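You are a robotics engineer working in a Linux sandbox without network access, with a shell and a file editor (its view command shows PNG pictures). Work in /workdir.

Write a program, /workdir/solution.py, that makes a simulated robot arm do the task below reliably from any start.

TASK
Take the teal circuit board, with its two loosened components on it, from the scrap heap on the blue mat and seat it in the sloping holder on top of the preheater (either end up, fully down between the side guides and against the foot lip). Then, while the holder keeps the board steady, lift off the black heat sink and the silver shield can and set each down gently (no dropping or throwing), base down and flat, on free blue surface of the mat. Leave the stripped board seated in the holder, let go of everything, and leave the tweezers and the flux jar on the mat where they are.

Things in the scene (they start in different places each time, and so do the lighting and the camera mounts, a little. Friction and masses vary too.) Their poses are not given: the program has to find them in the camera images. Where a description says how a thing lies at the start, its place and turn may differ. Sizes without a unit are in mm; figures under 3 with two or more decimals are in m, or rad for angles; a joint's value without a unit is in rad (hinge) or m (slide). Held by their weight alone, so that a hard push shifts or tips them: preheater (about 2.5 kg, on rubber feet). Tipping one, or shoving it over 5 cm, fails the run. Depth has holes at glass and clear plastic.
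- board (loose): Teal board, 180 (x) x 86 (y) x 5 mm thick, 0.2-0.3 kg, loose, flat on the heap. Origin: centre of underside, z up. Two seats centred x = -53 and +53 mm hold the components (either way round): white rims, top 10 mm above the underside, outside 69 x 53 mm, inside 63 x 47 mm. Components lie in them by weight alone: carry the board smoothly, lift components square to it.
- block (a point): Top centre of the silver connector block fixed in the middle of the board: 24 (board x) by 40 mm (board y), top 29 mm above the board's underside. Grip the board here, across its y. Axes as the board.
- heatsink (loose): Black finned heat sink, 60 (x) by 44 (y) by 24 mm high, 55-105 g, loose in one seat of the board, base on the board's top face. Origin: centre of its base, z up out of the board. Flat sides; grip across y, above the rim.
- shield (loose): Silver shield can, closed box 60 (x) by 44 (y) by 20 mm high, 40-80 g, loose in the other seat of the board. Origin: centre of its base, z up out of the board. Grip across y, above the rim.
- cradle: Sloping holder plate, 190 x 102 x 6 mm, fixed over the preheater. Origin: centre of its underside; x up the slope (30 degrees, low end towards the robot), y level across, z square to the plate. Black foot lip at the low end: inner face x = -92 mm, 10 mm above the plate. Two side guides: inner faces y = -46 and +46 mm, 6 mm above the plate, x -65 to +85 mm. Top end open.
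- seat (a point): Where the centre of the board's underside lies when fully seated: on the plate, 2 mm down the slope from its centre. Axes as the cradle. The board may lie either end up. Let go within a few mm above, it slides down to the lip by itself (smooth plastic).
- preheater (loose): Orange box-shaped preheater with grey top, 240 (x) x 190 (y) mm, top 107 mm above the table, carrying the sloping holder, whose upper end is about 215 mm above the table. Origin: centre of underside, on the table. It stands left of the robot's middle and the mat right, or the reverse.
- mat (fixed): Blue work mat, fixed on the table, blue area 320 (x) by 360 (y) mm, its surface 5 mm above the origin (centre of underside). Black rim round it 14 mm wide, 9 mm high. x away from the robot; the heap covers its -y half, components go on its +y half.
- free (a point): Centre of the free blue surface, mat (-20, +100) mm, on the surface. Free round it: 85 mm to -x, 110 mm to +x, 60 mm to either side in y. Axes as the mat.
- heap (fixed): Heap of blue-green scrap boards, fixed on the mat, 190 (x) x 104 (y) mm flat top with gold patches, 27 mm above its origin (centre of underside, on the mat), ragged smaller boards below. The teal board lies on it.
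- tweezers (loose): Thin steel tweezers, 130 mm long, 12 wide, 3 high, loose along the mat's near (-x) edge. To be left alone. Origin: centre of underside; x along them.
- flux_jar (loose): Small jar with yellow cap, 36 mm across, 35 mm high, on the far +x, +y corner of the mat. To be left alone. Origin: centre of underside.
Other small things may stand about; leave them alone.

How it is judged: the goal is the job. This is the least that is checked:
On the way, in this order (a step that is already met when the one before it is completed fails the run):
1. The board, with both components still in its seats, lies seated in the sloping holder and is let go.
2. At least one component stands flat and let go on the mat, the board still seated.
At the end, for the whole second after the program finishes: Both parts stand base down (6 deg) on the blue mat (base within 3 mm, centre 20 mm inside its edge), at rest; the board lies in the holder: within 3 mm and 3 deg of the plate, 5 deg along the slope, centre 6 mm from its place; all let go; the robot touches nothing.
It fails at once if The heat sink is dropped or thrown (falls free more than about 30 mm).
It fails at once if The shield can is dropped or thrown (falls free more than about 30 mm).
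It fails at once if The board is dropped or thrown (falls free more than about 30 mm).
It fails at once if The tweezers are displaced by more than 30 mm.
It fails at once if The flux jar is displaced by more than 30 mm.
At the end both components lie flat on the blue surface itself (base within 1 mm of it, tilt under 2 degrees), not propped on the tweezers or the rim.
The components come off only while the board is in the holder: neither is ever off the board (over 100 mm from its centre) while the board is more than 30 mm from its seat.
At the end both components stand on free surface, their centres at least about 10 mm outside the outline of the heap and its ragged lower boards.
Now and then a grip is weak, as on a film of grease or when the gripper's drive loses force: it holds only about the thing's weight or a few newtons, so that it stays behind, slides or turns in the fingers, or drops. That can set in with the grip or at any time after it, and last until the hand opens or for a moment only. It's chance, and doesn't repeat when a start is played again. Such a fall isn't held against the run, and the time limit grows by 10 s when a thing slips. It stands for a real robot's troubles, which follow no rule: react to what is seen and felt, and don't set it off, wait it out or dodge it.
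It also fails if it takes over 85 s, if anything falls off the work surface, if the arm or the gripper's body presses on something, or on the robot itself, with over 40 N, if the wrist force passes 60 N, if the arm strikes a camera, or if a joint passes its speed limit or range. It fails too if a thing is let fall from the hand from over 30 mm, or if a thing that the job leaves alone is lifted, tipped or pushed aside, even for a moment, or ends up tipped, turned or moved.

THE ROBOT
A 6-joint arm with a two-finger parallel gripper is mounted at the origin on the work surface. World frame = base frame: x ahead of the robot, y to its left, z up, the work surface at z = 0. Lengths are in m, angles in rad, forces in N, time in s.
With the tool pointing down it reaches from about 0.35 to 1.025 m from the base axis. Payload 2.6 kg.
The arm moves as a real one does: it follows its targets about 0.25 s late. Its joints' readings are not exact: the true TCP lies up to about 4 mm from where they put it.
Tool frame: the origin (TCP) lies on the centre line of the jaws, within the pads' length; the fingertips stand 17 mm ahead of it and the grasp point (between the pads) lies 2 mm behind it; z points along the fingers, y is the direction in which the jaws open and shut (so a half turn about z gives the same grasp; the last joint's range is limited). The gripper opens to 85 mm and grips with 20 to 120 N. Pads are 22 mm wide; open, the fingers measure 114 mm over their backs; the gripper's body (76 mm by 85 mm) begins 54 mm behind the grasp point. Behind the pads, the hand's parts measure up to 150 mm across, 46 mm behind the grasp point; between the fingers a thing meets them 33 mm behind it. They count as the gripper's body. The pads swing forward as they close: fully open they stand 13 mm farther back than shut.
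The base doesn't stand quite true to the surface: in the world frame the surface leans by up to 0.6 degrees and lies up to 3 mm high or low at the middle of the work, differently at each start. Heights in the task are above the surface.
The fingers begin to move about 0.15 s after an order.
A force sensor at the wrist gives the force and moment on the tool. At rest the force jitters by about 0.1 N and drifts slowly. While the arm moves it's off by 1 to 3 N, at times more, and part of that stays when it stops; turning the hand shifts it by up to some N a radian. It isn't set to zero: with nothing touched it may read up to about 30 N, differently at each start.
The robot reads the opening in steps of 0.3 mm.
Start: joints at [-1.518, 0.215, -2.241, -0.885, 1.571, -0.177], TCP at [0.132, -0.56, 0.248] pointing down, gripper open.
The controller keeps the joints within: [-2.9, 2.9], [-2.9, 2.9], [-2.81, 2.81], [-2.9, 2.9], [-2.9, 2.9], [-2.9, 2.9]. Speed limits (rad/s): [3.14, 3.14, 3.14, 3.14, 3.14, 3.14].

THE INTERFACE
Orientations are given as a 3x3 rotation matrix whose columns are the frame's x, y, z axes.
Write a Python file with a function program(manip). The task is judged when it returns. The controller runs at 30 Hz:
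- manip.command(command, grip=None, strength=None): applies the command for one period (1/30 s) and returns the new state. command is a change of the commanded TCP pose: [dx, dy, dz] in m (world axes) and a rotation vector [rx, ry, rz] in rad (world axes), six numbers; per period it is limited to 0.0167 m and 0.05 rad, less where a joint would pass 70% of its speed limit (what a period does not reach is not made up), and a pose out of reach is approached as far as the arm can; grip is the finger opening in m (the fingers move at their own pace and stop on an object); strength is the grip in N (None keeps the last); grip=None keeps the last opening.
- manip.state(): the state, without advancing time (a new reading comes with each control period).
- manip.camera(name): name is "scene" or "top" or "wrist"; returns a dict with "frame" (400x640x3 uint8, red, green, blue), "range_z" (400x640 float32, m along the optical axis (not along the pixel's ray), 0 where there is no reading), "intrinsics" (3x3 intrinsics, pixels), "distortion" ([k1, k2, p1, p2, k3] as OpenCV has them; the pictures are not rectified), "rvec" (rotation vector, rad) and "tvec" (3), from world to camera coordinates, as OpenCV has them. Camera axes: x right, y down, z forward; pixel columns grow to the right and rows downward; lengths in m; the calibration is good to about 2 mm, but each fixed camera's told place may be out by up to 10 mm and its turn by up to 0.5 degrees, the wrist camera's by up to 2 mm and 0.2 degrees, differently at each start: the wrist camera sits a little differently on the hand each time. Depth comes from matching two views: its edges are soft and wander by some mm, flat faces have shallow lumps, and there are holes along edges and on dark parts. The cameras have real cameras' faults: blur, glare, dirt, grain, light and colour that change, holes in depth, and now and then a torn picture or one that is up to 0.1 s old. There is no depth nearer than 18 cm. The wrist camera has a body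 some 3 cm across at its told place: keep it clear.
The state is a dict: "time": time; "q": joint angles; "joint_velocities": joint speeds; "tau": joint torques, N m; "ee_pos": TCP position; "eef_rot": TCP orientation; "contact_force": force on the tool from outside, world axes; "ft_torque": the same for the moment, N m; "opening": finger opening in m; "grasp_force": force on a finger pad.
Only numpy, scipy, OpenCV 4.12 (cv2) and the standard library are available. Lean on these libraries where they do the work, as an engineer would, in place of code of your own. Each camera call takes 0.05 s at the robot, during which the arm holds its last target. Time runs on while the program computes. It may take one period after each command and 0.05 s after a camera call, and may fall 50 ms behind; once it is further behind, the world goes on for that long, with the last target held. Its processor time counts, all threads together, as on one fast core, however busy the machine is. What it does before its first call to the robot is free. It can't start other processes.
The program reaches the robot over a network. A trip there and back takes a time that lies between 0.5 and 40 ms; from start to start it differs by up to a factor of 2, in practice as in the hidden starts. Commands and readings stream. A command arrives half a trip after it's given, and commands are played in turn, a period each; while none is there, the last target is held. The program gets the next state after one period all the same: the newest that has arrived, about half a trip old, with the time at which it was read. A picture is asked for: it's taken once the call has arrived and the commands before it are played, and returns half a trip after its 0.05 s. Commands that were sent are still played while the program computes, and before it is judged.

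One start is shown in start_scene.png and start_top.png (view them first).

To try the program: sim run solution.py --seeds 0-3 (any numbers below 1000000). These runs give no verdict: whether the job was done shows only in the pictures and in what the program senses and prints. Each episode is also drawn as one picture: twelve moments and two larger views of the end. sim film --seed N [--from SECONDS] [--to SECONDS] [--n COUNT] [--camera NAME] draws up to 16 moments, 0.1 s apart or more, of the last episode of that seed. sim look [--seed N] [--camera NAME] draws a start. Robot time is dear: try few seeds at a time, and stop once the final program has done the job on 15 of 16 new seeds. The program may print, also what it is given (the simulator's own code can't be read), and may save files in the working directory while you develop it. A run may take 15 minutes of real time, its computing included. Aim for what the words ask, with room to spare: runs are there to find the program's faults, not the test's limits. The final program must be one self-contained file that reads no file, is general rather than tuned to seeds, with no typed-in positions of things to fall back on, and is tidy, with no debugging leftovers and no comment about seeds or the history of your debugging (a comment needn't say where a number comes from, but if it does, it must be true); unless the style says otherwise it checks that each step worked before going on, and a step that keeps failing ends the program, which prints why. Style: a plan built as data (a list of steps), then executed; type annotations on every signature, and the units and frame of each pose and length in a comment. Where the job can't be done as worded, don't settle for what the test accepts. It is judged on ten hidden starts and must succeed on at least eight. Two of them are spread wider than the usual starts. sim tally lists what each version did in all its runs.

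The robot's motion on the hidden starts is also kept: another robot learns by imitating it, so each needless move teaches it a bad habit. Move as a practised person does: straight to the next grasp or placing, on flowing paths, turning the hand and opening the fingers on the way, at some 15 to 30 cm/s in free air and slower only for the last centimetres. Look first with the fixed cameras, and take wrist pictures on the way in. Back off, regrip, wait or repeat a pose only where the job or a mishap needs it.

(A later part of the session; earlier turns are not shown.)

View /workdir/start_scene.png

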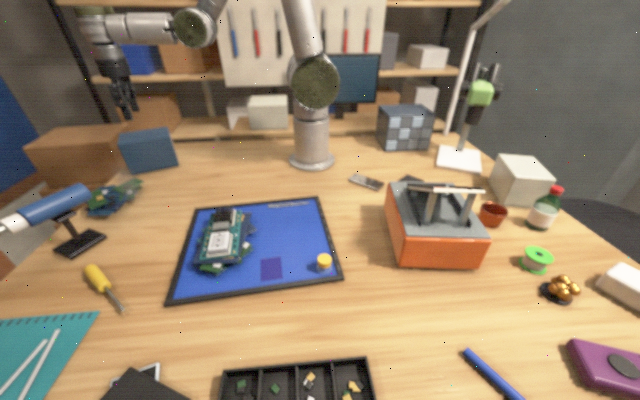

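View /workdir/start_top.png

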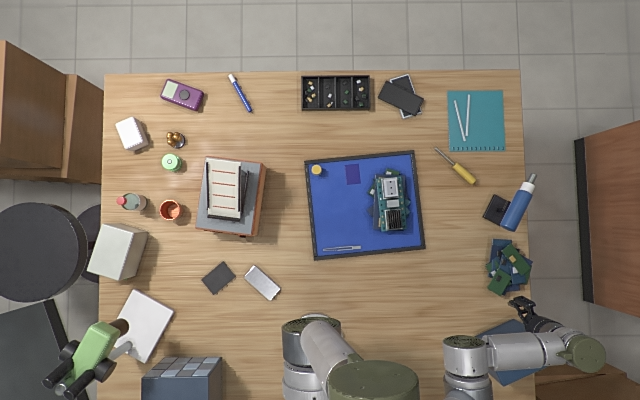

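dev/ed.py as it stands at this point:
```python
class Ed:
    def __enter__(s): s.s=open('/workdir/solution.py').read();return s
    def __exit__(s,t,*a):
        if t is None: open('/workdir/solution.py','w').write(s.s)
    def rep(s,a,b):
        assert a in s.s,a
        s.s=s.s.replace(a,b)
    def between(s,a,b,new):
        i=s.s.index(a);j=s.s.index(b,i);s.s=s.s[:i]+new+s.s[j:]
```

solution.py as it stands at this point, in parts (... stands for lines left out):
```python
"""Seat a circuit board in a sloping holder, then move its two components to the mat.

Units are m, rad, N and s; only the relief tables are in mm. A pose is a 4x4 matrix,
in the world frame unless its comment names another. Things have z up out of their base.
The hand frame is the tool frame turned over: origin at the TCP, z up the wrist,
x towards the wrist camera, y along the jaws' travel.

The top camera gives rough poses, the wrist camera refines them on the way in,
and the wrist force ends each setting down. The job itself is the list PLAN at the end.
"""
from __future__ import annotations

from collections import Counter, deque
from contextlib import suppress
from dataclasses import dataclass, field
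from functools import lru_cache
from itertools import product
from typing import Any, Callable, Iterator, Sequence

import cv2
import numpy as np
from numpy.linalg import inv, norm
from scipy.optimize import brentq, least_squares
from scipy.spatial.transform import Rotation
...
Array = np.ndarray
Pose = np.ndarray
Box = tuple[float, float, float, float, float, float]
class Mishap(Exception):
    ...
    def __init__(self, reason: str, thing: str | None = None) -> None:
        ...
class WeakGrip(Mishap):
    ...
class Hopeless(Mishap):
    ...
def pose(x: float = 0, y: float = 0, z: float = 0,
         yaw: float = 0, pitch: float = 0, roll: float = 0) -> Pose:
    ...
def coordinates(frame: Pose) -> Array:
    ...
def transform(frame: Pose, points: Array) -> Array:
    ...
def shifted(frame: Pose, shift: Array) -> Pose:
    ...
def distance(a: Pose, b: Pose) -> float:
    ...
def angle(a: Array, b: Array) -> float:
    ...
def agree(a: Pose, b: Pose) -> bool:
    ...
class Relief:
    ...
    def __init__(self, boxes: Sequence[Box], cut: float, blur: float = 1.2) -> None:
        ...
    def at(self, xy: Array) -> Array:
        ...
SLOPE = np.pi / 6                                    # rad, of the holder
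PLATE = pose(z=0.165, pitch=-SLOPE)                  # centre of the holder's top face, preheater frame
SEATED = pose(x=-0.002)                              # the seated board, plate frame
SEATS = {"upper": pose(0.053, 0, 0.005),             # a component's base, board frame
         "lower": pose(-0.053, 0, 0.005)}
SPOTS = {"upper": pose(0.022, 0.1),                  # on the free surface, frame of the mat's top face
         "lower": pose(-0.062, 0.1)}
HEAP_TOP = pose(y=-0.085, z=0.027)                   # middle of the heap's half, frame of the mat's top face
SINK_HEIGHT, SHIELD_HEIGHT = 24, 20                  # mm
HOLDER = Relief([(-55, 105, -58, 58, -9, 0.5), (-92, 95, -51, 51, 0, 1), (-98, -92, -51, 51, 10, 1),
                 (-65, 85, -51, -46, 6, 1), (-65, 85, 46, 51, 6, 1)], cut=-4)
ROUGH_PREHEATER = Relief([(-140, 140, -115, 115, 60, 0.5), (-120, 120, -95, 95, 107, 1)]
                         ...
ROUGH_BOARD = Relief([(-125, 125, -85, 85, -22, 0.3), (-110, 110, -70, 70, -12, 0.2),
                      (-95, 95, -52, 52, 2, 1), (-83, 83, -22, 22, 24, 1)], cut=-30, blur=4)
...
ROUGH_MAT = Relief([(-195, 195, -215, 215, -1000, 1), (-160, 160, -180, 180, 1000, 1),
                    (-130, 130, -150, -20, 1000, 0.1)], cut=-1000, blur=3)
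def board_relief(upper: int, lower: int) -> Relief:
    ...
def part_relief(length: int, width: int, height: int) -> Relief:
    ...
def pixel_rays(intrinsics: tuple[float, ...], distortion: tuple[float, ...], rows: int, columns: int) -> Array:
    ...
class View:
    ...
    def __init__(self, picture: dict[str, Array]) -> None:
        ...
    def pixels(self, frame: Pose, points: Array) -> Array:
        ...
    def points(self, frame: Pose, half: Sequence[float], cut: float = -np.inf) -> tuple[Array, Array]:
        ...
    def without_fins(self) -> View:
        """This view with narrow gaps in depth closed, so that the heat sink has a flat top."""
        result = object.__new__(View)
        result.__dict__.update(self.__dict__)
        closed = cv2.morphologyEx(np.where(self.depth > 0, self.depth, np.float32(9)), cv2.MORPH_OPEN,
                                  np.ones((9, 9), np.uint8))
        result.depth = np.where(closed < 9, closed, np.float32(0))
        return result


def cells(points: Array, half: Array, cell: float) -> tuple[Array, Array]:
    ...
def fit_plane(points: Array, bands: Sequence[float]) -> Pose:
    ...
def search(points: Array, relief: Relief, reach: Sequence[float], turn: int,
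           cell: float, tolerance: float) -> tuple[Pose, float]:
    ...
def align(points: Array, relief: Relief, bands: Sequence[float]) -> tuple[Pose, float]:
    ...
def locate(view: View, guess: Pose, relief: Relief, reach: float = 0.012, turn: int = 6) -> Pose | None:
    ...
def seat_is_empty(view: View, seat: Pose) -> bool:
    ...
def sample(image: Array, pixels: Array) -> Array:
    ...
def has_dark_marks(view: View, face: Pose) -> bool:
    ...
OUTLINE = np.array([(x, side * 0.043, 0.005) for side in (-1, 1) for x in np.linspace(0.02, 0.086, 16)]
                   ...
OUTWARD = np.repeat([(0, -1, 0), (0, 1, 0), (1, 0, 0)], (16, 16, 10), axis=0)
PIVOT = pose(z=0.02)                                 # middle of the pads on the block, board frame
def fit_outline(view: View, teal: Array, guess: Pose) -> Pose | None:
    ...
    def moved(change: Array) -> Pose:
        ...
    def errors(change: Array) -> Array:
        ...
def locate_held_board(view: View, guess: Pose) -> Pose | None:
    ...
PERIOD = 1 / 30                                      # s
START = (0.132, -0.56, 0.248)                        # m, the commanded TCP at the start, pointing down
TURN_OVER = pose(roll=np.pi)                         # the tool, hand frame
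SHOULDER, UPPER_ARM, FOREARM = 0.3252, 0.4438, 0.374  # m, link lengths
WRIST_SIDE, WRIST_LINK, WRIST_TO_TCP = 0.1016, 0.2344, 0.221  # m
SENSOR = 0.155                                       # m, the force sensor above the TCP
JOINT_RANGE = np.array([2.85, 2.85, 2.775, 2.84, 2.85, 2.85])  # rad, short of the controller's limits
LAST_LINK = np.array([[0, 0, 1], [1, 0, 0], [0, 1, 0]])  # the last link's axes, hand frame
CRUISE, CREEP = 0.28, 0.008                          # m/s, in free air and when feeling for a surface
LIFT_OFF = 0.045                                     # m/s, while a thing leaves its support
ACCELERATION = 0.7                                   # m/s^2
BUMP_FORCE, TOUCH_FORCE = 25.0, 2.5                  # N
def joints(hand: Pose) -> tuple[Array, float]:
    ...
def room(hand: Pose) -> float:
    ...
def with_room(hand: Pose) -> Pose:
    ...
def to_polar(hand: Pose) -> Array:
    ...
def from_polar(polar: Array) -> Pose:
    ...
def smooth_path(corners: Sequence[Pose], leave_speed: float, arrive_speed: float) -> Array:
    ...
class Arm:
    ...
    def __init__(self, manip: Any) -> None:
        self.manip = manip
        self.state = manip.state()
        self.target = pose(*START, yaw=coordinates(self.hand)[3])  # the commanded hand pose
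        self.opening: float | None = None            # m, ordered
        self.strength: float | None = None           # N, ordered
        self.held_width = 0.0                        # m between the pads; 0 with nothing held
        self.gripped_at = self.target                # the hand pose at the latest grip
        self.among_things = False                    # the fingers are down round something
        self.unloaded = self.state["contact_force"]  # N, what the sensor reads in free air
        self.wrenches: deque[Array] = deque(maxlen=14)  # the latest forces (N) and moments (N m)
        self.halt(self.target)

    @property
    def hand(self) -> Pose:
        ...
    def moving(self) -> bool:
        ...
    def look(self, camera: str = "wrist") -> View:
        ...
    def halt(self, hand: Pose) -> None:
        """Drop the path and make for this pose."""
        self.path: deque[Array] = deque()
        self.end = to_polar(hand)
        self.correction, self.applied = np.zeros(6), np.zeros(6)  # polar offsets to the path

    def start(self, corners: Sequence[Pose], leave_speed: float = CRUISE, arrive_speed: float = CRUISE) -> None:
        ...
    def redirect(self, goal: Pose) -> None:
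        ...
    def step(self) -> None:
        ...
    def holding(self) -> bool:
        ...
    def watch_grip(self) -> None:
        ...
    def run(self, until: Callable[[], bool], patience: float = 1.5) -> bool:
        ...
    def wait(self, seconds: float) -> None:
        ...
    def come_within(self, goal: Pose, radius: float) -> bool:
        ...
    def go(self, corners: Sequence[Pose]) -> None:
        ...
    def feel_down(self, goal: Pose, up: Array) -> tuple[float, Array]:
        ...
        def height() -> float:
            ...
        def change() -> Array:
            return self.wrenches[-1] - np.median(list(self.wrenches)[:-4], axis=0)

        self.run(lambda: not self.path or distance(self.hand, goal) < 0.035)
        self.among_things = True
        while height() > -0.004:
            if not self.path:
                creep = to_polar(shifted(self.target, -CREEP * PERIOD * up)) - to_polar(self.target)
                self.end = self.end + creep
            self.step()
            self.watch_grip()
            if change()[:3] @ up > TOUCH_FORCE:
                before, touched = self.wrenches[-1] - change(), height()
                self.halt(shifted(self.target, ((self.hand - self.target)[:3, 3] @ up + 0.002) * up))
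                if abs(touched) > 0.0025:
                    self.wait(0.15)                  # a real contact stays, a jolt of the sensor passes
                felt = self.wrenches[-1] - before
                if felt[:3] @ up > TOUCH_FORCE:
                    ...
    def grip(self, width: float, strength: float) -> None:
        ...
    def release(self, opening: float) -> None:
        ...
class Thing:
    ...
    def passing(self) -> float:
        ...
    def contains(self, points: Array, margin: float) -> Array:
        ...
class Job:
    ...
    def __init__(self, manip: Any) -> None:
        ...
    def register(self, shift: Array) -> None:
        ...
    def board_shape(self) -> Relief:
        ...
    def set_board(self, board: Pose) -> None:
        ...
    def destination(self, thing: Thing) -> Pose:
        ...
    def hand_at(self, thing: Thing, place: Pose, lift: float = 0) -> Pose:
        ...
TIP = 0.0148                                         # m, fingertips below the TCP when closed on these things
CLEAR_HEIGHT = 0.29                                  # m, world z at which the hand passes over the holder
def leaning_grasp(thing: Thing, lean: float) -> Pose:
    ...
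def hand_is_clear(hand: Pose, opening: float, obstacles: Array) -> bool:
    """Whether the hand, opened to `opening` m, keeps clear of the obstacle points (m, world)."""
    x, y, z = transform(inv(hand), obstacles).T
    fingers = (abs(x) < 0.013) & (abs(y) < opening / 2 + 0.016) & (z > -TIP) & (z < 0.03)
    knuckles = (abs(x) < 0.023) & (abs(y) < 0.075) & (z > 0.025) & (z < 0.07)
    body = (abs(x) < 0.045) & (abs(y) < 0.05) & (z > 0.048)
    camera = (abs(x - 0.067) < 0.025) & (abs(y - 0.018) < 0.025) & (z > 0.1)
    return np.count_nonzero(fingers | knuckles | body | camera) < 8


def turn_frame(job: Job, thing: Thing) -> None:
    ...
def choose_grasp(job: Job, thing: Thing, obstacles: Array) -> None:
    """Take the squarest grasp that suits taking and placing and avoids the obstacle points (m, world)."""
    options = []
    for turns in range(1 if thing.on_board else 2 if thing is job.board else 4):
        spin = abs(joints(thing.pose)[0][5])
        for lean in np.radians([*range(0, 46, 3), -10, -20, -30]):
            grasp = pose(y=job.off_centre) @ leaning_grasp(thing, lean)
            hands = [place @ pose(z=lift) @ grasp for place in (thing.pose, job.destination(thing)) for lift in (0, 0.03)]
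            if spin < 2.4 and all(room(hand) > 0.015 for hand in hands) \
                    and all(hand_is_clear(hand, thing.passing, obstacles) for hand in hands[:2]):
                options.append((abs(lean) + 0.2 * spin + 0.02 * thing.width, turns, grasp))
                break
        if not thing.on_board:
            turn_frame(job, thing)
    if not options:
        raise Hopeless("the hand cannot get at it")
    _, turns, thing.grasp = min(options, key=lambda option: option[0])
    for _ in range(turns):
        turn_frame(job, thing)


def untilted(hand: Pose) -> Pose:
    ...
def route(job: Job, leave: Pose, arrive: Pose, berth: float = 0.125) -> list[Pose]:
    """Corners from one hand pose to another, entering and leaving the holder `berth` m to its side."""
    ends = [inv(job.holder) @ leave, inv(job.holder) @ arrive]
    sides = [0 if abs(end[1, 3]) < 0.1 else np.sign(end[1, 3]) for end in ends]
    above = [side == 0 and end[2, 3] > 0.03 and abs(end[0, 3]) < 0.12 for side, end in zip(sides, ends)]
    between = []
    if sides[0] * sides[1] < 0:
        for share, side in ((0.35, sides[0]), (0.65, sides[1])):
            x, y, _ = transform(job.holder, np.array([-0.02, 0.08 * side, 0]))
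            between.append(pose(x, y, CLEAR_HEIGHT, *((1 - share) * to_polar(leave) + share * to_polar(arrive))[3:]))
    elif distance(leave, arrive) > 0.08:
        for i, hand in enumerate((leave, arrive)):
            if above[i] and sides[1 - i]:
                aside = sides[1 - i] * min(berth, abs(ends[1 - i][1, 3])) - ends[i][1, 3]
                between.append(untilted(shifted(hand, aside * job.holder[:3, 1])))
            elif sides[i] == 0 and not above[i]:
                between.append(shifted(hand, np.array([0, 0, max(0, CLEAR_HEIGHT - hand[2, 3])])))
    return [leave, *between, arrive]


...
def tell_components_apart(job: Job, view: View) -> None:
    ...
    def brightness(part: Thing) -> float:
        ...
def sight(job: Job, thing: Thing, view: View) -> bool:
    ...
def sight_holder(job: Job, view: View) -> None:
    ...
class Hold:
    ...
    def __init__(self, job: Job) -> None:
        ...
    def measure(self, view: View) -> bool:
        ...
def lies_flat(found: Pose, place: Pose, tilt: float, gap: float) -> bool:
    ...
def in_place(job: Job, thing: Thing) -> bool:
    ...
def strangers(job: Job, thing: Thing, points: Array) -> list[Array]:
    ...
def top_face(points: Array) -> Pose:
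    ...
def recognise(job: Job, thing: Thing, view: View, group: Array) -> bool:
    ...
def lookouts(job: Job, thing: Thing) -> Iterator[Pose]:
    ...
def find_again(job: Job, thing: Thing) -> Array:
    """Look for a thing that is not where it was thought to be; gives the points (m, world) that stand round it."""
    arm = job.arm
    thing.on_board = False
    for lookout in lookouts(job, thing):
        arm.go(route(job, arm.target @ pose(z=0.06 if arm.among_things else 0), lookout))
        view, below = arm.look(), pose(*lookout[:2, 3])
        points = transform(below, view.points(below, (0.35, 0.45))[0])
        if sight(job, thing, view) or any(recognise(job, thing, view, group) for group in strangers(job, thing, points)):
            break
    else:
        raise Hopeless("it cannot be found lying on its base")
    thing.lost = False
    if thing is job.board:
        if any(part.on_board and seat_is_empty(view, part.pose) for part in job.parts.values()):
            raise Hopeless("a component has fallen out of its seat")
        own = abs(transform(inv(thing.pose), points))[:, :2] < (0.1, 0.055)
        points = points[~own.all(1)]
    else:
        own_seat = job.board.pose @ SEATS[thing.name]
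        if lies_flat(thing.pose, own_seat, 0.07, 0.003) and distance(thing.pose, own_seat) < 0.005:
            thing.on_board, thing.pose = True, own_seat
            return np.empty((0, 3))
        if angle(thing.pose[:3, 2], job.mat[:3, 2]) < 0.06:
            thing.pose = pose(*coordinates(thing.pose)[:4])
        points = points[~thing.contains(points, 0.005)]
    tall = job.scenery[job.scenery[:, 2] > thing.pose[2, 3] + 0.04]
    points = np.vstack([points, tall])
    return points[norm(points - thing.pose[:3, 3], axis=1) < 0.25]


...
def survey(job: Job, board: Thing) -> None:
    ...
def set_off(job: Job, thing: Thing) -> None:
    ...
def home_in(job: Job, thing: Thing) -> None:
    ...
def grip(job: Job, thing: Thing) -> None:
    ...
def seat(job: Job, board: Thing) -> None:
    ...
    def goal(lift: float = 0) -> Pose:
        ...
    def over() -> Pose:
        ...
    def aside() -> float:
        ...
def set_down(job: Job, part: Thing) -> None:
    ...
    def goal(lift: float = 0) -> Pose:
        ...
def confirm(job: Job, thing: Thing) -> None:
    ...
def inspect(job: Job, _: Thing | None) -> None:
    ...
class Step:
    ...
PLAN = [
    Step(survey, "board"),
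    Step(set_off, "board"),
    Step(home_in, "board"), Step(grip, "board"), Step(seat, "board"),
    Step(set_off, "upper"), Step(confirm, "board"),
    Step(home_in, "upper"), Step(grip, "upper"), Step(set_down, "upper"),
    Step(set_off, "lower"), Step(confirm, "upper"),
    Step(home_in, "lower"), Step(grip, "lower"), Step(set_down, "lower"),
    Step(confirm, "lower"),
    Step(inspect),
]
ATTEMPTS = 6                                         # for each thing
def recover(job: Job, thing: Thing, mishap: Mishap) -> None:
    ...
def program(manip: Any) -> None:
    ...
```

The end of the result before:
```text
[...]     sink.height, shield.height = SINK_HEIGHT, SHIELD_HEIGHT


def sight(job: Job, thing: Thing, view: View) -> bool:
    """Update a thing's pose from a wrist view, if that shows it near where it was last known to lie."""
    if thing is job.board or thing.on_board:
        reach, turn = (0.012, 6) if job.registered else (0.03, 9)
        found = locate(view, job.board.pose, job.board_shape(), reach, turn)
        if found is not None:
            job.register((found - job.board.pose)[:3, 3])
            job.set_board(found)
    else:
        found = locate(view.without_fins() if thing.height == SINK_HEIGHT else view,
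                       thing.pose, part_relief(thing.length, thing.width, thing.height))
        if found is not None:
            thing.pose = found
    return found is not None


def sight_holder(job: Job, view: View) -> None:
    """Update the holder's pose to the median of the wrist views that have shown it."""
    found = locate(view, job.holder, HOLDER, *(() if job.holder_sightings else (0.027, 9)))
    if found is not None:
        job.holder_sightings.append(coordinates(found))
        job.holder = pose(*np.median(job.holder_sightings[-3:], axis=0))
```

```bash
cd /workdir/dev; python3 - <<'E'
from ed import Ed
with Ed() as e:
    e.rep("        result = object.__new__(View)\n        result.__dict__.update(self.__dict__)\n","        result = copy(self)\n")
    e.rep("from dataclasses","from copy import copy\nfrom dataclasses")
    e.rep("if felt[:3] @ up > TOUCH_FORCE:","if felt[:3] @ up > TOUCH_FORCE * max(1, touched / 0.012):  # the higher up, the surer it must be")
    e.rep('''            hands = [place @ pose(z=lift) @ grasp for place in (thing.pose, job.destination(thing)) for lift in (0, 0.03)]
            if spin < 2.4 and all(room(hand) > 0.015 for hand in hands) \\
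                    and all(hand_is_clear(hand, thing.passing, obstacles) for hand in hands[:2]):
''','''            taking, placing = ([place @ pose(z=lift) @ grasp for lift in (0, 0.03)]  # m
                               for place in (thing.pose, job.destination(thing)))
            if (spin < 2 and all(room(hand) > 0.015 for hand in taking + placing)
                    and all(hand_is_clear(hand, thing.passing, obstacles) for hand in taking)):
''')
    e.rep("        spin = abs(joints(thing.pose)[0][5])\n","        spin = abs(joints(thing.pose)[0][5])         # rad, of the last joint\n")
    e.rep('''        if sight(job, thing, view) or any(recognise(job, thing, view, group) for group in strangers(job, thing, points)):
''','''        if (sight(job, thing, view)
                or any(recognise(job, thing, view, group) for group in strangers(job, thing, points))):
''')
    e.rep('''        self.halt(self.target)

    @property
    def hand''','''        self.path: deque[Array] = deque()            # polar targets still to be commanded
        self.end = to_polar(self.target)             # the last of them
        self.correction, self.applied = np.zeros(6), np.zeros(6)  # polar offsets to them: wanted, and so far

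    @property
    def hand''')
    e.rep('''        self.path: deque[Array] = deque()
        self.end = to_polar(hand)
        self.correction, self.applied = np.zeros(6), np.zeros(6)  # polar offsets to the path
''','''        self.path.clear()
        self.end = to_polar(hand)
        self.correction, self.applied = np.zeros(6), np.zeros(6)
''')
    e.rep("        self.among_things = False                    # the fingers are down round something\n","        self.among_things = False                    # the fingers are down round something: leave upward\n")
    e.rep("    ends = [inv(job.holder) @ leave, inv(job.holder) @ arrive]\n","    ends = [inv(job.holder) @ leave, inv(job.holder) @ arrive]  # plate frame\n")
    e.rep("    if sides[0] * sides[1] < 0:\n","    if sides[0] * sides[1] < 0:                      # the holder is in the way: pass over it\n")
    e.rep("            elif sides[i] == 0 and not above[i]:\n","            elif sides[i] == 0 and not above[i]:     # before or behind the holder: go up first\n")
    e.rep("    x, y, z = transform(inv(hand), obstacles).T\n","    x, y, z = transform(inv(hand), obstacles).T      # m, hand frame\n")
    e.rep("Units are m, rad, N and s; only the relief tables are in mm. A pose is a 4x4 matrix,\nin the world frame unless its comment names another.","Units are m, rad, N and s, unless a comment says mm (the sizes of things) or degrees.\nA pose is a 4x4 matrix, in the world frame unless its comment names another.\n")
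    e.rep("another.\n Things have","another.\nThings have")
E
cd ..; awk 'length>120{print FNR": "length}' solution.py; sed -n '1,135p' solution.py; sed -n '/^class Hold/,$p' solution.py
```

```text
"""Seat a circuit board in a sloping holder, then move its two components to the mat.

Units are m, rad, N and s, unless a comment says mm (the sizes of things) or degrees.
A pose is a 4x4 matrix, in the world frame unless its comment names another.
Things have z up out of their base.
The hand frame is the tool frame turned over: origin at the TCP, z up the wrist,
x towards the wrist camera, y along the jaws' travel.

The top camera gives rough poses, the wrist camera refines them on the way in,
and the wrist force ends each setting down. The job itself is the list PLAN at the end.
"""
from __future__ import annotations

from collections import Counter, deque
from contextlib import suppress
from copy import copy
from dataclasses import dataclass, field
from functools import lru_cache
from itertools import product
from typing import Any, Callable, Iterator, Sequence

import cv2
import numpy as np
from numpy.linalg import inv, norm
from scipy.optimize import brentq, least_squares
from scipy.spatial.transform import Rotation

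cv2.setNumThreads(0)

Array = np.ndarray
Pose = np.ndarray
Box = tuple[float, float, float, float, float, float]


class Mishap(Exception):
    """A step did not work; the thing it concerns has to be fetched again."""

    def __init__(self, reason: str, thing: str | None = None) -> None:
        super().__init__(reason)
        self.thing = thing


class WeakGrip(Mishap):
    """The pads lost their force while the thing still rested where it was gripped."""


class Hopeless(Mishap):
    """Trying again cannot put this right."""


# ---------------------------------------------------------------- geometry

def pose(x: float = 0, y: float = 0, z: float = 0,
         yaw: float = 0, pitch: float = 0, roll: float = 0) -> Pose:
    """Pose from a shift (m) and turns about z, then y, then x (rad)."""
    result = np.eye(4)
    result[:3, :3] = Rotation.from_euler("ZYX", [yaw, pitch, roll]).as_matrix()
    result[:3, 3] = x, y, z
    return result


def coordinates(frame: Pose) -> Array:
    """The six arguments of pose() that give this pose."""
    return np.r_[frame[:3, 3], Rotation.from_matrix(frame[:3, :3]).as_euler("ZYX")]


def transform(frame: Pose, points: Array) -> Array:
    """Points given in `frame` (m), expressed in its parent frame."""
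    return points @ frame[:3, :3].T + frame[:3, 3]


def shifted(frame: Pose, shift: Array) -> Pose:
    """The pose moved by `shift` (m, parent frame)."""
    result = frame.copy()
    result[:3, 3] += shift
    return result


def distance(a: Pose, b: Pose) -> float:
    """Distance between two origins, m."""
    return float(norm(a[:3, 3] - b[:3, 3]))


def angle(a: Array, b: Array) -> float:
    """Angle between two unit vectors, rad."""
    return float(np.arccos(np.clip(a @ b, -1, 1)))


def agree(a: Pose, b: Pose) -> bool:
    """Whether two measurements are the same to 3 mm and 0.03 rad."""
    return distance(a, b) < 0.003 and norm(coordinates(inv(a) @ b)[3:]) < 0.03


# ---------------------------------------------------------------- shapes of the things

class Relief:
    """A thing as seen from above: a height and a weight for each mm of its own xy plane.

    `boxes` are (x0, x1, y0, y1, height, weight), lengths in mm, painted in order.
    Whatever lies lower than `cut` (mm) counts as background, at the height `floor`.
    """

    def __init__(self, boxes: Sequence[Box], cut: float, blur: float = 1.2) -> None:
        table = np.array(boxes, float)
        self.centre = np.ceil(abs(table[:, :4]).reshape(-1, 2, 2).max((0, 2))) + 4  # map cells
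        x, y = np.meshgrid(*(np.arange(-n, n + 1) for n in self.centre))
        height, weight = np.full(x.shape, table[0, 4]), np.zeros(x.shape)
        for x0, x1, y0, y1, top, trust in table:
            cover = (np.clip(np.minimum(x - x0, x1 - x) + 0.5, 0, 1)
                     * np.clip(np.minimum(y - y0, y1 - y) + 0.5, 0, 1))
            height += cover * (top - height)
            weight += cover * (trust - weight)
        height = cv2.GaussianBlur(height, (0, 0), blur)
        slope_y, slope_x = np.gradient(height)
        self.maps = np.dstack([height / 1000, weight, slope_x, slope_y]).astype(np.float32)
        self.half = self.centre / 1000               # m, half extent in x and y
        self.cut = cut / 1000                        # m
        self.floor = min(cut, table[0, 4]) / 1000    # m
        self.ceiling = table[:, 4].max() / 1000 + 0.004  # m

    def at(self, xy: Array) -> Array:
        """Height (m), weight and the two slopes at a 2-D array of places (m, own frame)."""
        return cv2.remap(self.maps, (xy * 1000 + self.centre).astype(np.float32), None, cv2.INTER_LINEAR)


SLOPE = np.pi / 6                                    # rad, of the holder
PLATE = pose(z=0.165, pitch=-SLOPE)                  # centre of the holder's top face, preheater frame
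SEATED = pose(x=-0.002)                              # the seated board, plate frame
SEATS = {"upper": pose(0.053, 0, 0.005),             # a component's base, board frame
         "lower": pose(-0.053, 0, 0.005)}
SPOTS = {"upper": pose(0.022, 0.1),                  # on the free surface, frame of the mat's top face
         "lower": pose(-0.062, 0.1)}
HEAP_TOP = pose(y=-0.085, z=0.027)                   # middle of the heap's half, frame of the mat's top face
SINK_HEIGHT, SHIELD_HEIGHT = 24, 20                  # mm

class Hold:
    """Keeps the board's grasp true to what the wrist camera sees; made just after gripping, at rest."""

    def __init__(self, job: Job) -> None:
        self.job = job
        self.mount = job.arm.look().world @ job.arm.hand  # the hand, wrist camera frame
        self.gripped = job.board.grasp               # the hand, board frame, since it last moved there
        self.offsets: list[Array] = []               # coordinates of the board as seen, from where that puts it

    def measure(self, view: View) -> bool:
        """Correct the grasp from one more view; True if the board has slid or turned in the fingers."""
        board, hand = self.job.board, inv(view.world) @ self.mount
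        held = locate_held_board(view, hand @ inv(board.grasp))
        if held is None:
            return False
        offset = coordinates(self.gripped @ inv(hand) @ held)
        risen, pitched = offset[2] - 0.055 * offset[4], offset[4]  # m, where the outline is seen, and rad
        slipped = not -0.003 < risen < 0.005 or abs(pitched) > 0.045
        if slipped:
            self.gripped, self.offsets, offset = inv(held) @ hand, [], np.zeros(6)
        self.offsets.append(offset * (1, 1, 0, 1, 0, 0))  # small changes in height and tilt are only noise
        board.grasp = inv(pose(*np.median(self.offsets, axis=0))) @ self.gripped
        self.job.off_centre = board.grasp[1, 3]
        return slipped


def lies_flat(found: Pose, place: Pose, tilt: float, gap: float) -> bool:
    """Whether a pose lies in the xy plane of `place`, to `tilt` rad and `gap` m."""
    return angle(found[:3, 2], place[:3, 2]) < tilt and abs((inv(place) @ found)[2, 3]) < gap


def in_place(job: Job, thing: Thing) -> bool:
    """Whether the thing was last seen lying flat where it belongs."""
    place = job.destination(thing)
    offset = abs(inv(place) @ thing.pose)
    if thing is job.board:
        return lies_flat(thing.pose, place, 0.04, 0.003) and offset[:2, 3].max() < 0.0045 and offset[1, 0] < 0.06
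    return lies_flat(thing.pose, place, 0.09, 0.005) and (offset[:2, 3] < (0.015, 0.025)).all()


# ---------------------------------------------------------------- finding a thing that has fallen

def strangers(job: Job, thing: Thing, points: Array) -> list[Array]:
    """Groups of points (m, world) that stand above the scenery and are no other known thing, largest first."""
    half, cell = np.array([210, 160]), 0.005
    shape = 2 * half[::-1] + 1
    index, inside = cells(job.scenery, half, cell)
    ground = np.zeros(shape.prod(), np.float32)
    np.maximum.at(ground, index, job.scenery[inside, 2])
    ground = cv2.dilate(ground.reshape(shape), np.ones((5, 5), np.uint8)).ravel()
    if thing is not job.board:
        points = points[~job.board.contains(points, 0.004)]
        points = points[~(abs(transform(inv(job.board.pose), points)) < (0.1, 0.055, 0.013)).all(1)]
        for part in job.parts.values():
            if part is not thing:
                points = points[~part.contains(points, 0.005)]
    index, inside = cells(points, half, cell)
    new = points[inside, 2] > ground[index] + 0.006
    points, index = points[inside][new], index[new]
    occupied = np.bincount(index, minlength=shape.prod()).reshape(shape) > 1
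    occupied = cv2.morphologyEx(occupied.astype(np.uint8), cv2.MORPH_CLOSE, np.ones((3, 3), np.uint8))
    _, labels, stats, _ = cv2.connectedComponentsWithStats(occupied)
    areas = stats[1:, cv2.CC_STAT_AREA]
    return [points[labels.ravel()[index] == label + 1] for label in np.argsort(-areas)[:4] if areas[label] > 25]


def top_face(points: Array) -> Pose:
    """Centre of the largest upward face of a group of points (m, world), x along the group's length."""
    points = points[::1 + len(points) // 1500]
    triples = points[np.random.default_rng(0).integers(len(points), size=(150, 3))]
    normals = np.cross(triples[:, 1] - triples[:, 0], triples[:, 2] - triples[:, 0])
    normals /= np.copysign(norm(normals, axis=1) + 1e-12, normals[:, 2])[:, None]
    support = (abs(points @ normals.T - (triples[:, 0] * normals).sum(1)) < 0.002).sum(0) * (normals[:, 2] > 0.6)
    face = pose(*triples[support.argmax(), 0])
    face[:3, :3] = Rotation.align_vectors(normals[support.argmax()], (0, 0, 1))[0].as_matrix()
    local = transform(inv(face), points)
    centre, (first, second), degrees = cv2.minAreaRect(local[:, :2].astype(np.float32))
    return face @ pose(*centre, yaw=np.radians(degrees + 90 * (second > first)))


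def recognise(job: Job, thing: Thing, view: View, group: Array) -> bool:
    """Whether the thing lies, right side up, where this group of points (m, world) is; if so, note its pose."""
    face, before = top_face(group), thing.pose
    if thing is job.board:
        for depth in (0.027, 0.005):                 # the face is the components' tops or the board's own
            job.set_board(face @ pose(z=-depth))
            tell_components_apart(job, view)
            if sight(job, thing, view):
                return True
        job.set_board(before)
        return False
    for yaw in (0, np.pi / 2):
        thing.pose = face @ pose(z=-thing.height / 1000, yaw=yaw)
        if sight(job, thing, view):
            return True
    thing.pose = before
    return False


def lookouts(job: Job, thing: Thing) -> Iterator[Pose]:
    """Hand poses to look from: over the thing's last place if that is near, over the hand's, then all round."""
    over = job.hand_at(thing, thing.pose, 0.09)
    places = [job.arm.hand, job.holder @ pose(x=-0.12), job.mat, job.holder @ pose(x=0.15)]
    if distance(job.arm.hand, over) < 0.11:
        yield over
    for place in places:
        yield with_room(pose(*place[:2, 3], CLEAR_HEIGHT, yaw=coordinates(job.holder)[3]))


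def find_again(job: Job, thing: Thing) -> Array:
    """Look for a thing that is not where it was thought to be; gives the points (m, world) that stand round it."""
    arm = job.arm
    thing.on_board = False
    for lookout in lookouts(job, thing):
        arm.go(route(job, arm.target @ pose(z=0.06 if arm.among_things else 0), lookout))
        view, below = arm.look(), pose(*lookout[:2, 3])
        points = transform(below, view.points(below, (0.35, 0.45))[0])
        if (sight(job, thing, view)
                or any(recognise(job, thing, view, group) for group in strangers(job, thing, points))):
            break
    else:
        raise Hopeless("it cannot be found lying on its base")
    thing.lost = False
    if thing is job.board:
        if any(part.on_board and seat_is_empty(view, part.pose) for part in job.parts.values()):
            raise Hopeless("a component has fallen out of its seat")
        own = abs(transform(inv(thing.pose), points))[:, :2] < (0.1, 0.055)
        points = points[~own.all(1)]
    else:
        own_seat = job.board.pose @ SEATS[thing.name]
        if lies_flat(thing.pose, own_seat, 0.07, 0.003) and distance(thing.pose, own_seat) < 0.005:
            thing.on_board, thing.pose = True, own_seat
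            return np.empty((0, 3))
        if angle(thing.pose[:3, 2], job.mat[:3, 2]) < 0.06:
            thing.pose = pose(*coordinates(thing.pose)[:4])
        points = points[~thing.contains(points, 0.005)]
    tall = job.scenery[job.scenery[:, 2] > thing.pose[2, 3] + 0.04]
    points = np.vstack([points, tall])
    return points[norm(points - thing.pose[:3, 3], axis=1) < 0.25]


# ---------------------------------------------------------------- the steps

def survey(job: Job, board: Thing) -> None:
    """Find the mat, the board and the holder roughly, in the top camera's picture."""
    view = job.arm.look("top")
    ahead = pose(x=0.55)                             # the middle of the arm's reach
    points = view.points(ahead, (0.3, 0.5))[0]
    table = ahead @ fit_plane(points[abs(points[:, 2]) < 0.035][::7], (0.015, 0.008, 0.005, 0.004))
    points, colours = view.points(table, (0.45, 0.7))
    blue = np.clip((colours[:, 2].astype(np.float32) - colours[:, 0] - 20) / 20, -0.99, 1)
    mat, mat_score = search(np.c_[points[:, :2], blue], ROUGH_MAT, (0.22, 0.42), 30, 0.008, 1)
    preheater, preheater_score = search(points, ROUGH_PREHEATER, (0.22, 0.45), 30, 0.008, 0.04)
    job.mat = table @ mat @ pose(z=0.005)
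    job.holder = table @ preheater @ PLATE
    heap = job.mat @ HEAP_TOP
    on_heap, board_score = search(view.points(heap, (0.23, 0.23))[0], ROUGH_BOARD, (0.08, 0.08), 45, 0.005, 0.015)
    if min(mat_score, preheater_score, board_score) < 0.4:
        raise Mishap("the top camera does not show the mat, the board and the preheater")
    job.set_board(heap @ on_heap)
    tell_components_apart(job, view)
    points = transform(inv(board.pose) @ table, points)
    points[(abs(points[:, 0]) < 0.105) & (abs(points[:, 1]) < 0.055), 2] = 0
    job.scenery = transform(board.pose, points)


def set_off(job: Job, thing: Thing) -> None:
    """Start towards a thing; the following steps look and correct on the way."""
    arm = job.arm
    if not thing.lost and arm.among_things and distance(arm.hand, job.hand_at(thing, thing.pose)) < 0.006:
        return                                       # the fingers are still round it
    astray = thing.lost
    choose_grasp(job, thing, find_again(job, thing) if astray else np.empty((0, 3)))
    over = job.hand_at(thing, thing.pose, 0.08 if job.registered else 0.15)
    corners = route(job, arm.target @ pose(z=0.075 if arm.among_things else 0), over)
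    if astray and thing is not job.board and not thing.on_board:
        arm.go(corners)                              # it may have tumbled, which shows only from close by
        view, corners = arm.look(), []
        if sight(job, thing, view) and not has_dark_marks(view, thing.pose @ pose(z=thing.height / 1000)):
            raise Hopeless("it lies upside down")
    thing.done = astray and in_place(job, thing)
    if not thing.done:
        arm.start([*corners, job.hand_at(thing, thing.pose)], arrive_speed=0.06)


def home_in(job: Job, thing: Thing) -> None:
    """Go on to the thing, correcting the path, once two measurements of its pose agree."""
    arm = job.arm
    if arm.among_things:
        return
    seen = [thing.pose] if job.registered else []
    for radius in (0.115, 0.105, 0.1) if seen else (0.2, 0.125, 0.11, 0.1):
        arm.come_within(job.hand_at(thing, thing.pose), radius)
        view = arm.look()
        if sight(job, thing, view):
            arm.redirect(job.hand_at(thing, thing.pose))
            if any(agree(thing.pose, earlier) for earlier in seen):
                break
            seen.append(thing.pose)
    else:
        raise Mishap("the wrist camera does not show it clearly")
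    if thing.on_board and seat_is_empty(view, thing.pose):
        raise Mishap("it is not in its seat")
    arm.opening = thing.passing
    if not arm.come_within(job.hand_at(thing, thing.pose), 0.002):
        raise Mishap("the hand did not arrive")


def grip(job: Job, thing: Thing) -> None:
    """Close the fingers on the thing and note how it sits in them."""
    job.arm.grip(thing.width / 1000, thing.strength)
    short = (inv(thing.pose) @ job.arm.hand - thing.grasp)[:3, 3]
    thing.grasp = shifted(thing.grasp, short * (1, 0, 1))  # across y the jaws centre it


def seat(job: Job, board: Thing) -> None:
    """Carry the board to the holder, measuring both on the way, lower it between the guides and let go."""
    arm = job.arm
    aim = np.array([0.004, 0.0])                     # m, plate x and y from the seated place

    def goal(lift: float = 0) -> Pose:
        return job.hand_at(board, job.destination(board) @ pose(*aim), lift)

    def over() -> Pose:
        return shifted(goal(0.085), 0.015 * job.holder[:3, 0])  # coming from up the slope clears the lip

    def aside() -> float:
        return (inv(job.holder) @ arm.hand)[1, 3]

    hold = Hold(job)
    arm.start([*route(job, job.hand_at(board, board.pose, 0.05), over(), berth=0.17), goal(0.006)], LIFT_OFF, 0.05)
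    for offset in (0.18, 0.15, 0.12):                # m, to the side, where the board does not hide the holder
        arm.run(lambda: abs(aside()) < offset)
        view = arm.look()
        sight_holder(job, view)
        hold.measure(view)
        arm.redirect(goal(0.006))
    if not job.holder_sightings:
        beside = untilted(shifted(goal(0.12), np.copysign(0.16, aside()) * job.holder[:3, 1]))
        arm.go([shifted(arm.target, np.array([0, 0, max(0, beside[2, 3] - arm.target[2, 3])])), beside])
        sight_holder(job, arm.look())
        if not job.holder_sightings:
            raise Mishap("the wrist camera does not show the holder")
        arm.start([over(), goal(0.006)], arrive_speed=0.05)
    arm.come_within(goal(), 0.055)
    hold.measure(arm.look())
    arm.redirect(goal(0.006))
    for _ in range(4):
        if room(goal(0.015)) < 0:
            raise Mishap("the arm cannot reach the holder with the board held so")
        up = job.holder[:3, 2]
        height, felt = arm.feel_down(goal(), up)
        if height < 0.0045:
            break
        # It has moved in the fingers, or rests on the lip or a guide; the moment tells which guide.
        force, moment = felt.reshape(2, 3) @ job.holder[:3, :3]
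        sensor = transform(inv(job.holder) @ arm.hand, np.array([0, 0, SENSOR]))
        side = np.sign(moment[0] + np.cross(sensor, force)[0])
        if not hold.measure(arm.look()) or height > 0.008:
            aim += (0.004, 0) if height > 0.008 else (0, -0.003 * side)
        arm.start([shifted(arm.target, 0.012 * up), goal(0.018), goal(0.006)], 0.03, 0.03)
        arm.run(lambda: not arm.moving)
    else:
        raise Mishap("it does not go down into the holder")
    arm.release(job.parts["upper"].passing)
    job.set_board(job.destination(board))


def set_down(job: Job, part: Thing) -> None:
    """Lift a component square to where it lies, carry it to the mat and let go when it touches."""
    arm = job.arm

    def goal(lift: float = 0) -> Pose:
        return job.hand_at(part, job.destination(part), lift)

    arm.start([*route(job, job.hand_at(part, part.pose, 0.055), goal(0.09)), goal(0.003)], LIFT_OFF, 0.04)
    arm.run(lambda: distance(arm.hand, arm.gripped_at) > 0.005)
    from_board, part.on_board = part.on_board, False
    if from_board and not any(other.on_board for other in job.parts.values()):
        arm.run(lambda: distance(arm.hand, arm.gripped_at) > 0.095)
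        board = locate(arm.look(), job.board.pose, job.board_shape())  # a partial view, good for height and tilt
        if board is not None:
            job.board.done = lies_flat(board, job.destination(job.board), 0.045, 0.003)
    arm.come_within(goal(), 0.13)
    heights = arm.look().points(job.destination(part), (0.08, 0.055))[0][:, 2]
    heights = heights[abs(heights) < 0.01]
    if len(heights) > 200:
        job.mat = job.mat @ pose(z=np.median(heights))
        arm.redirect(goal(0.003))
    arm.feel_down(goal(), job.mat[:3, 2])
    arm.release(part.passing)
    part.pose = job.destination(part)


def confirm(job: Job, thing: Thing) -> None:
    """Look back at the thing just let go, as the hand leaves it."""
    arm = job.arm
    let_go_at = job.hand_at(thing, thing.pose)
    if not arm.moving and arm.among_things:
        arm.start([arm.target @ pose(z=0.11)])
    arm.run(lambda: distance(arm.hand, let_go_at) > 0.055)
    for _ in range(3):
        if sight(job, thing, arm.look()) and in_place(job, thing):
            thing.done = True
            return
    raise Mishap("it does not lie flat where it belongs")


def inspect(job: Job, _: Thing | None) -> None:
    """Come to rest clear of everything and make sure that nothing has been disturbed."""
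    job.arm.run(lambda: not job.arm.moving)
    for thing in job.things.values():
        if not thing.done:
            raise Mishap("it has been disturbed", thing.name)


# ---------------------------------------------------------------- the plan

@dataclass(frozen=True)
class Step:
    """An action and the name of the thing it concerns."""
    action: Callable[[Job, Any], None]
    thing: str | None = None


PLAN = [
    Step(survey, "board"),
    Step(set_off, "board"),
    Step(home_in, "board"), Step(grip, "board"), Step(seat, "board"),
    Step(set_off, "upper"), Step(confirm, "board"),
    Step(home_in, "upper"), Step(grip, "upper"), Step(set_down, "upper"),
    Step(set_off, "lower"), Step(confirm, "upper"),
    Step(home_in, "lower"), Step(grip, "lower"), Step(set_down, "lower"),
    Step(confirm, "lower"),
    Step(inspect),
]
ATTEMPTS = 6                                         # for each thing


def recover(job: Job, thing: Thing, mishap: Mishap) -> None:
    """After a mishap, stop and empty the hand, putting a thing still held back where it came from."""
    arm = job.arm
    thing.lost, thing.done = True, False
    arm.halt(arm.target)
    if isinstance(mishap, WeakGrip):
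        arm.halt(arm.gripped_at)
        rise = 0.0
        for _ in range(6):
            arm.step()
            rise = max(rise, distance(arm.hand, arm.gripped_at))
        arm.among_things, thing.lost = True, rise > 0.0045  # any lower, it is still within its rim
    elif arm.holding:
        back = [job.hand_at(thing, thing.pose, lift) for lift in (0.06, 0.005, 0)]
        arm.start([*route(job, shifted(arm.target, np.array([0, 0, 0.05])), back[0]), back[1]], arrive_speed=0.04)
        with suppress(Mishap):                       # if it falls after all, it is looked for like any other
            arm.feel_down(back[2], thing.pose[:3, 2])
    arm.release(thing.passing)


def program(manip: Any) -> None:
    """Execute PLAN, going back to fetch a thing again when a step on it fails."""
    job = Job(manip)
    failures: Counter[str] = Counter()
    index = 0
    while index < len(PLAN):
        step = PLAN[index]
        thing = job.things.get(step.thing)
        try:
            if thing is None or not thing.done:
                step.action(job, thing)
            index += 1
        except Mishap as mishap:
            name = mishap.thing or step.thing
            failures[name] += 1
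            print(f"{job.arm.state['time']:.1f} s, {step.action.__name__} ({name}): {mishap}")
            if isinstance(mishap, Hopeless) or failures[name] == ATTEMPTS:
                print("Stopping: the job is not done.")
                return
            if step.action is not survey:
                recover(job, job.things[name], mishap)
                index = PLAN.index(Step(set_off, name))
    print("The board is seated and both components stand on the mat.")
```

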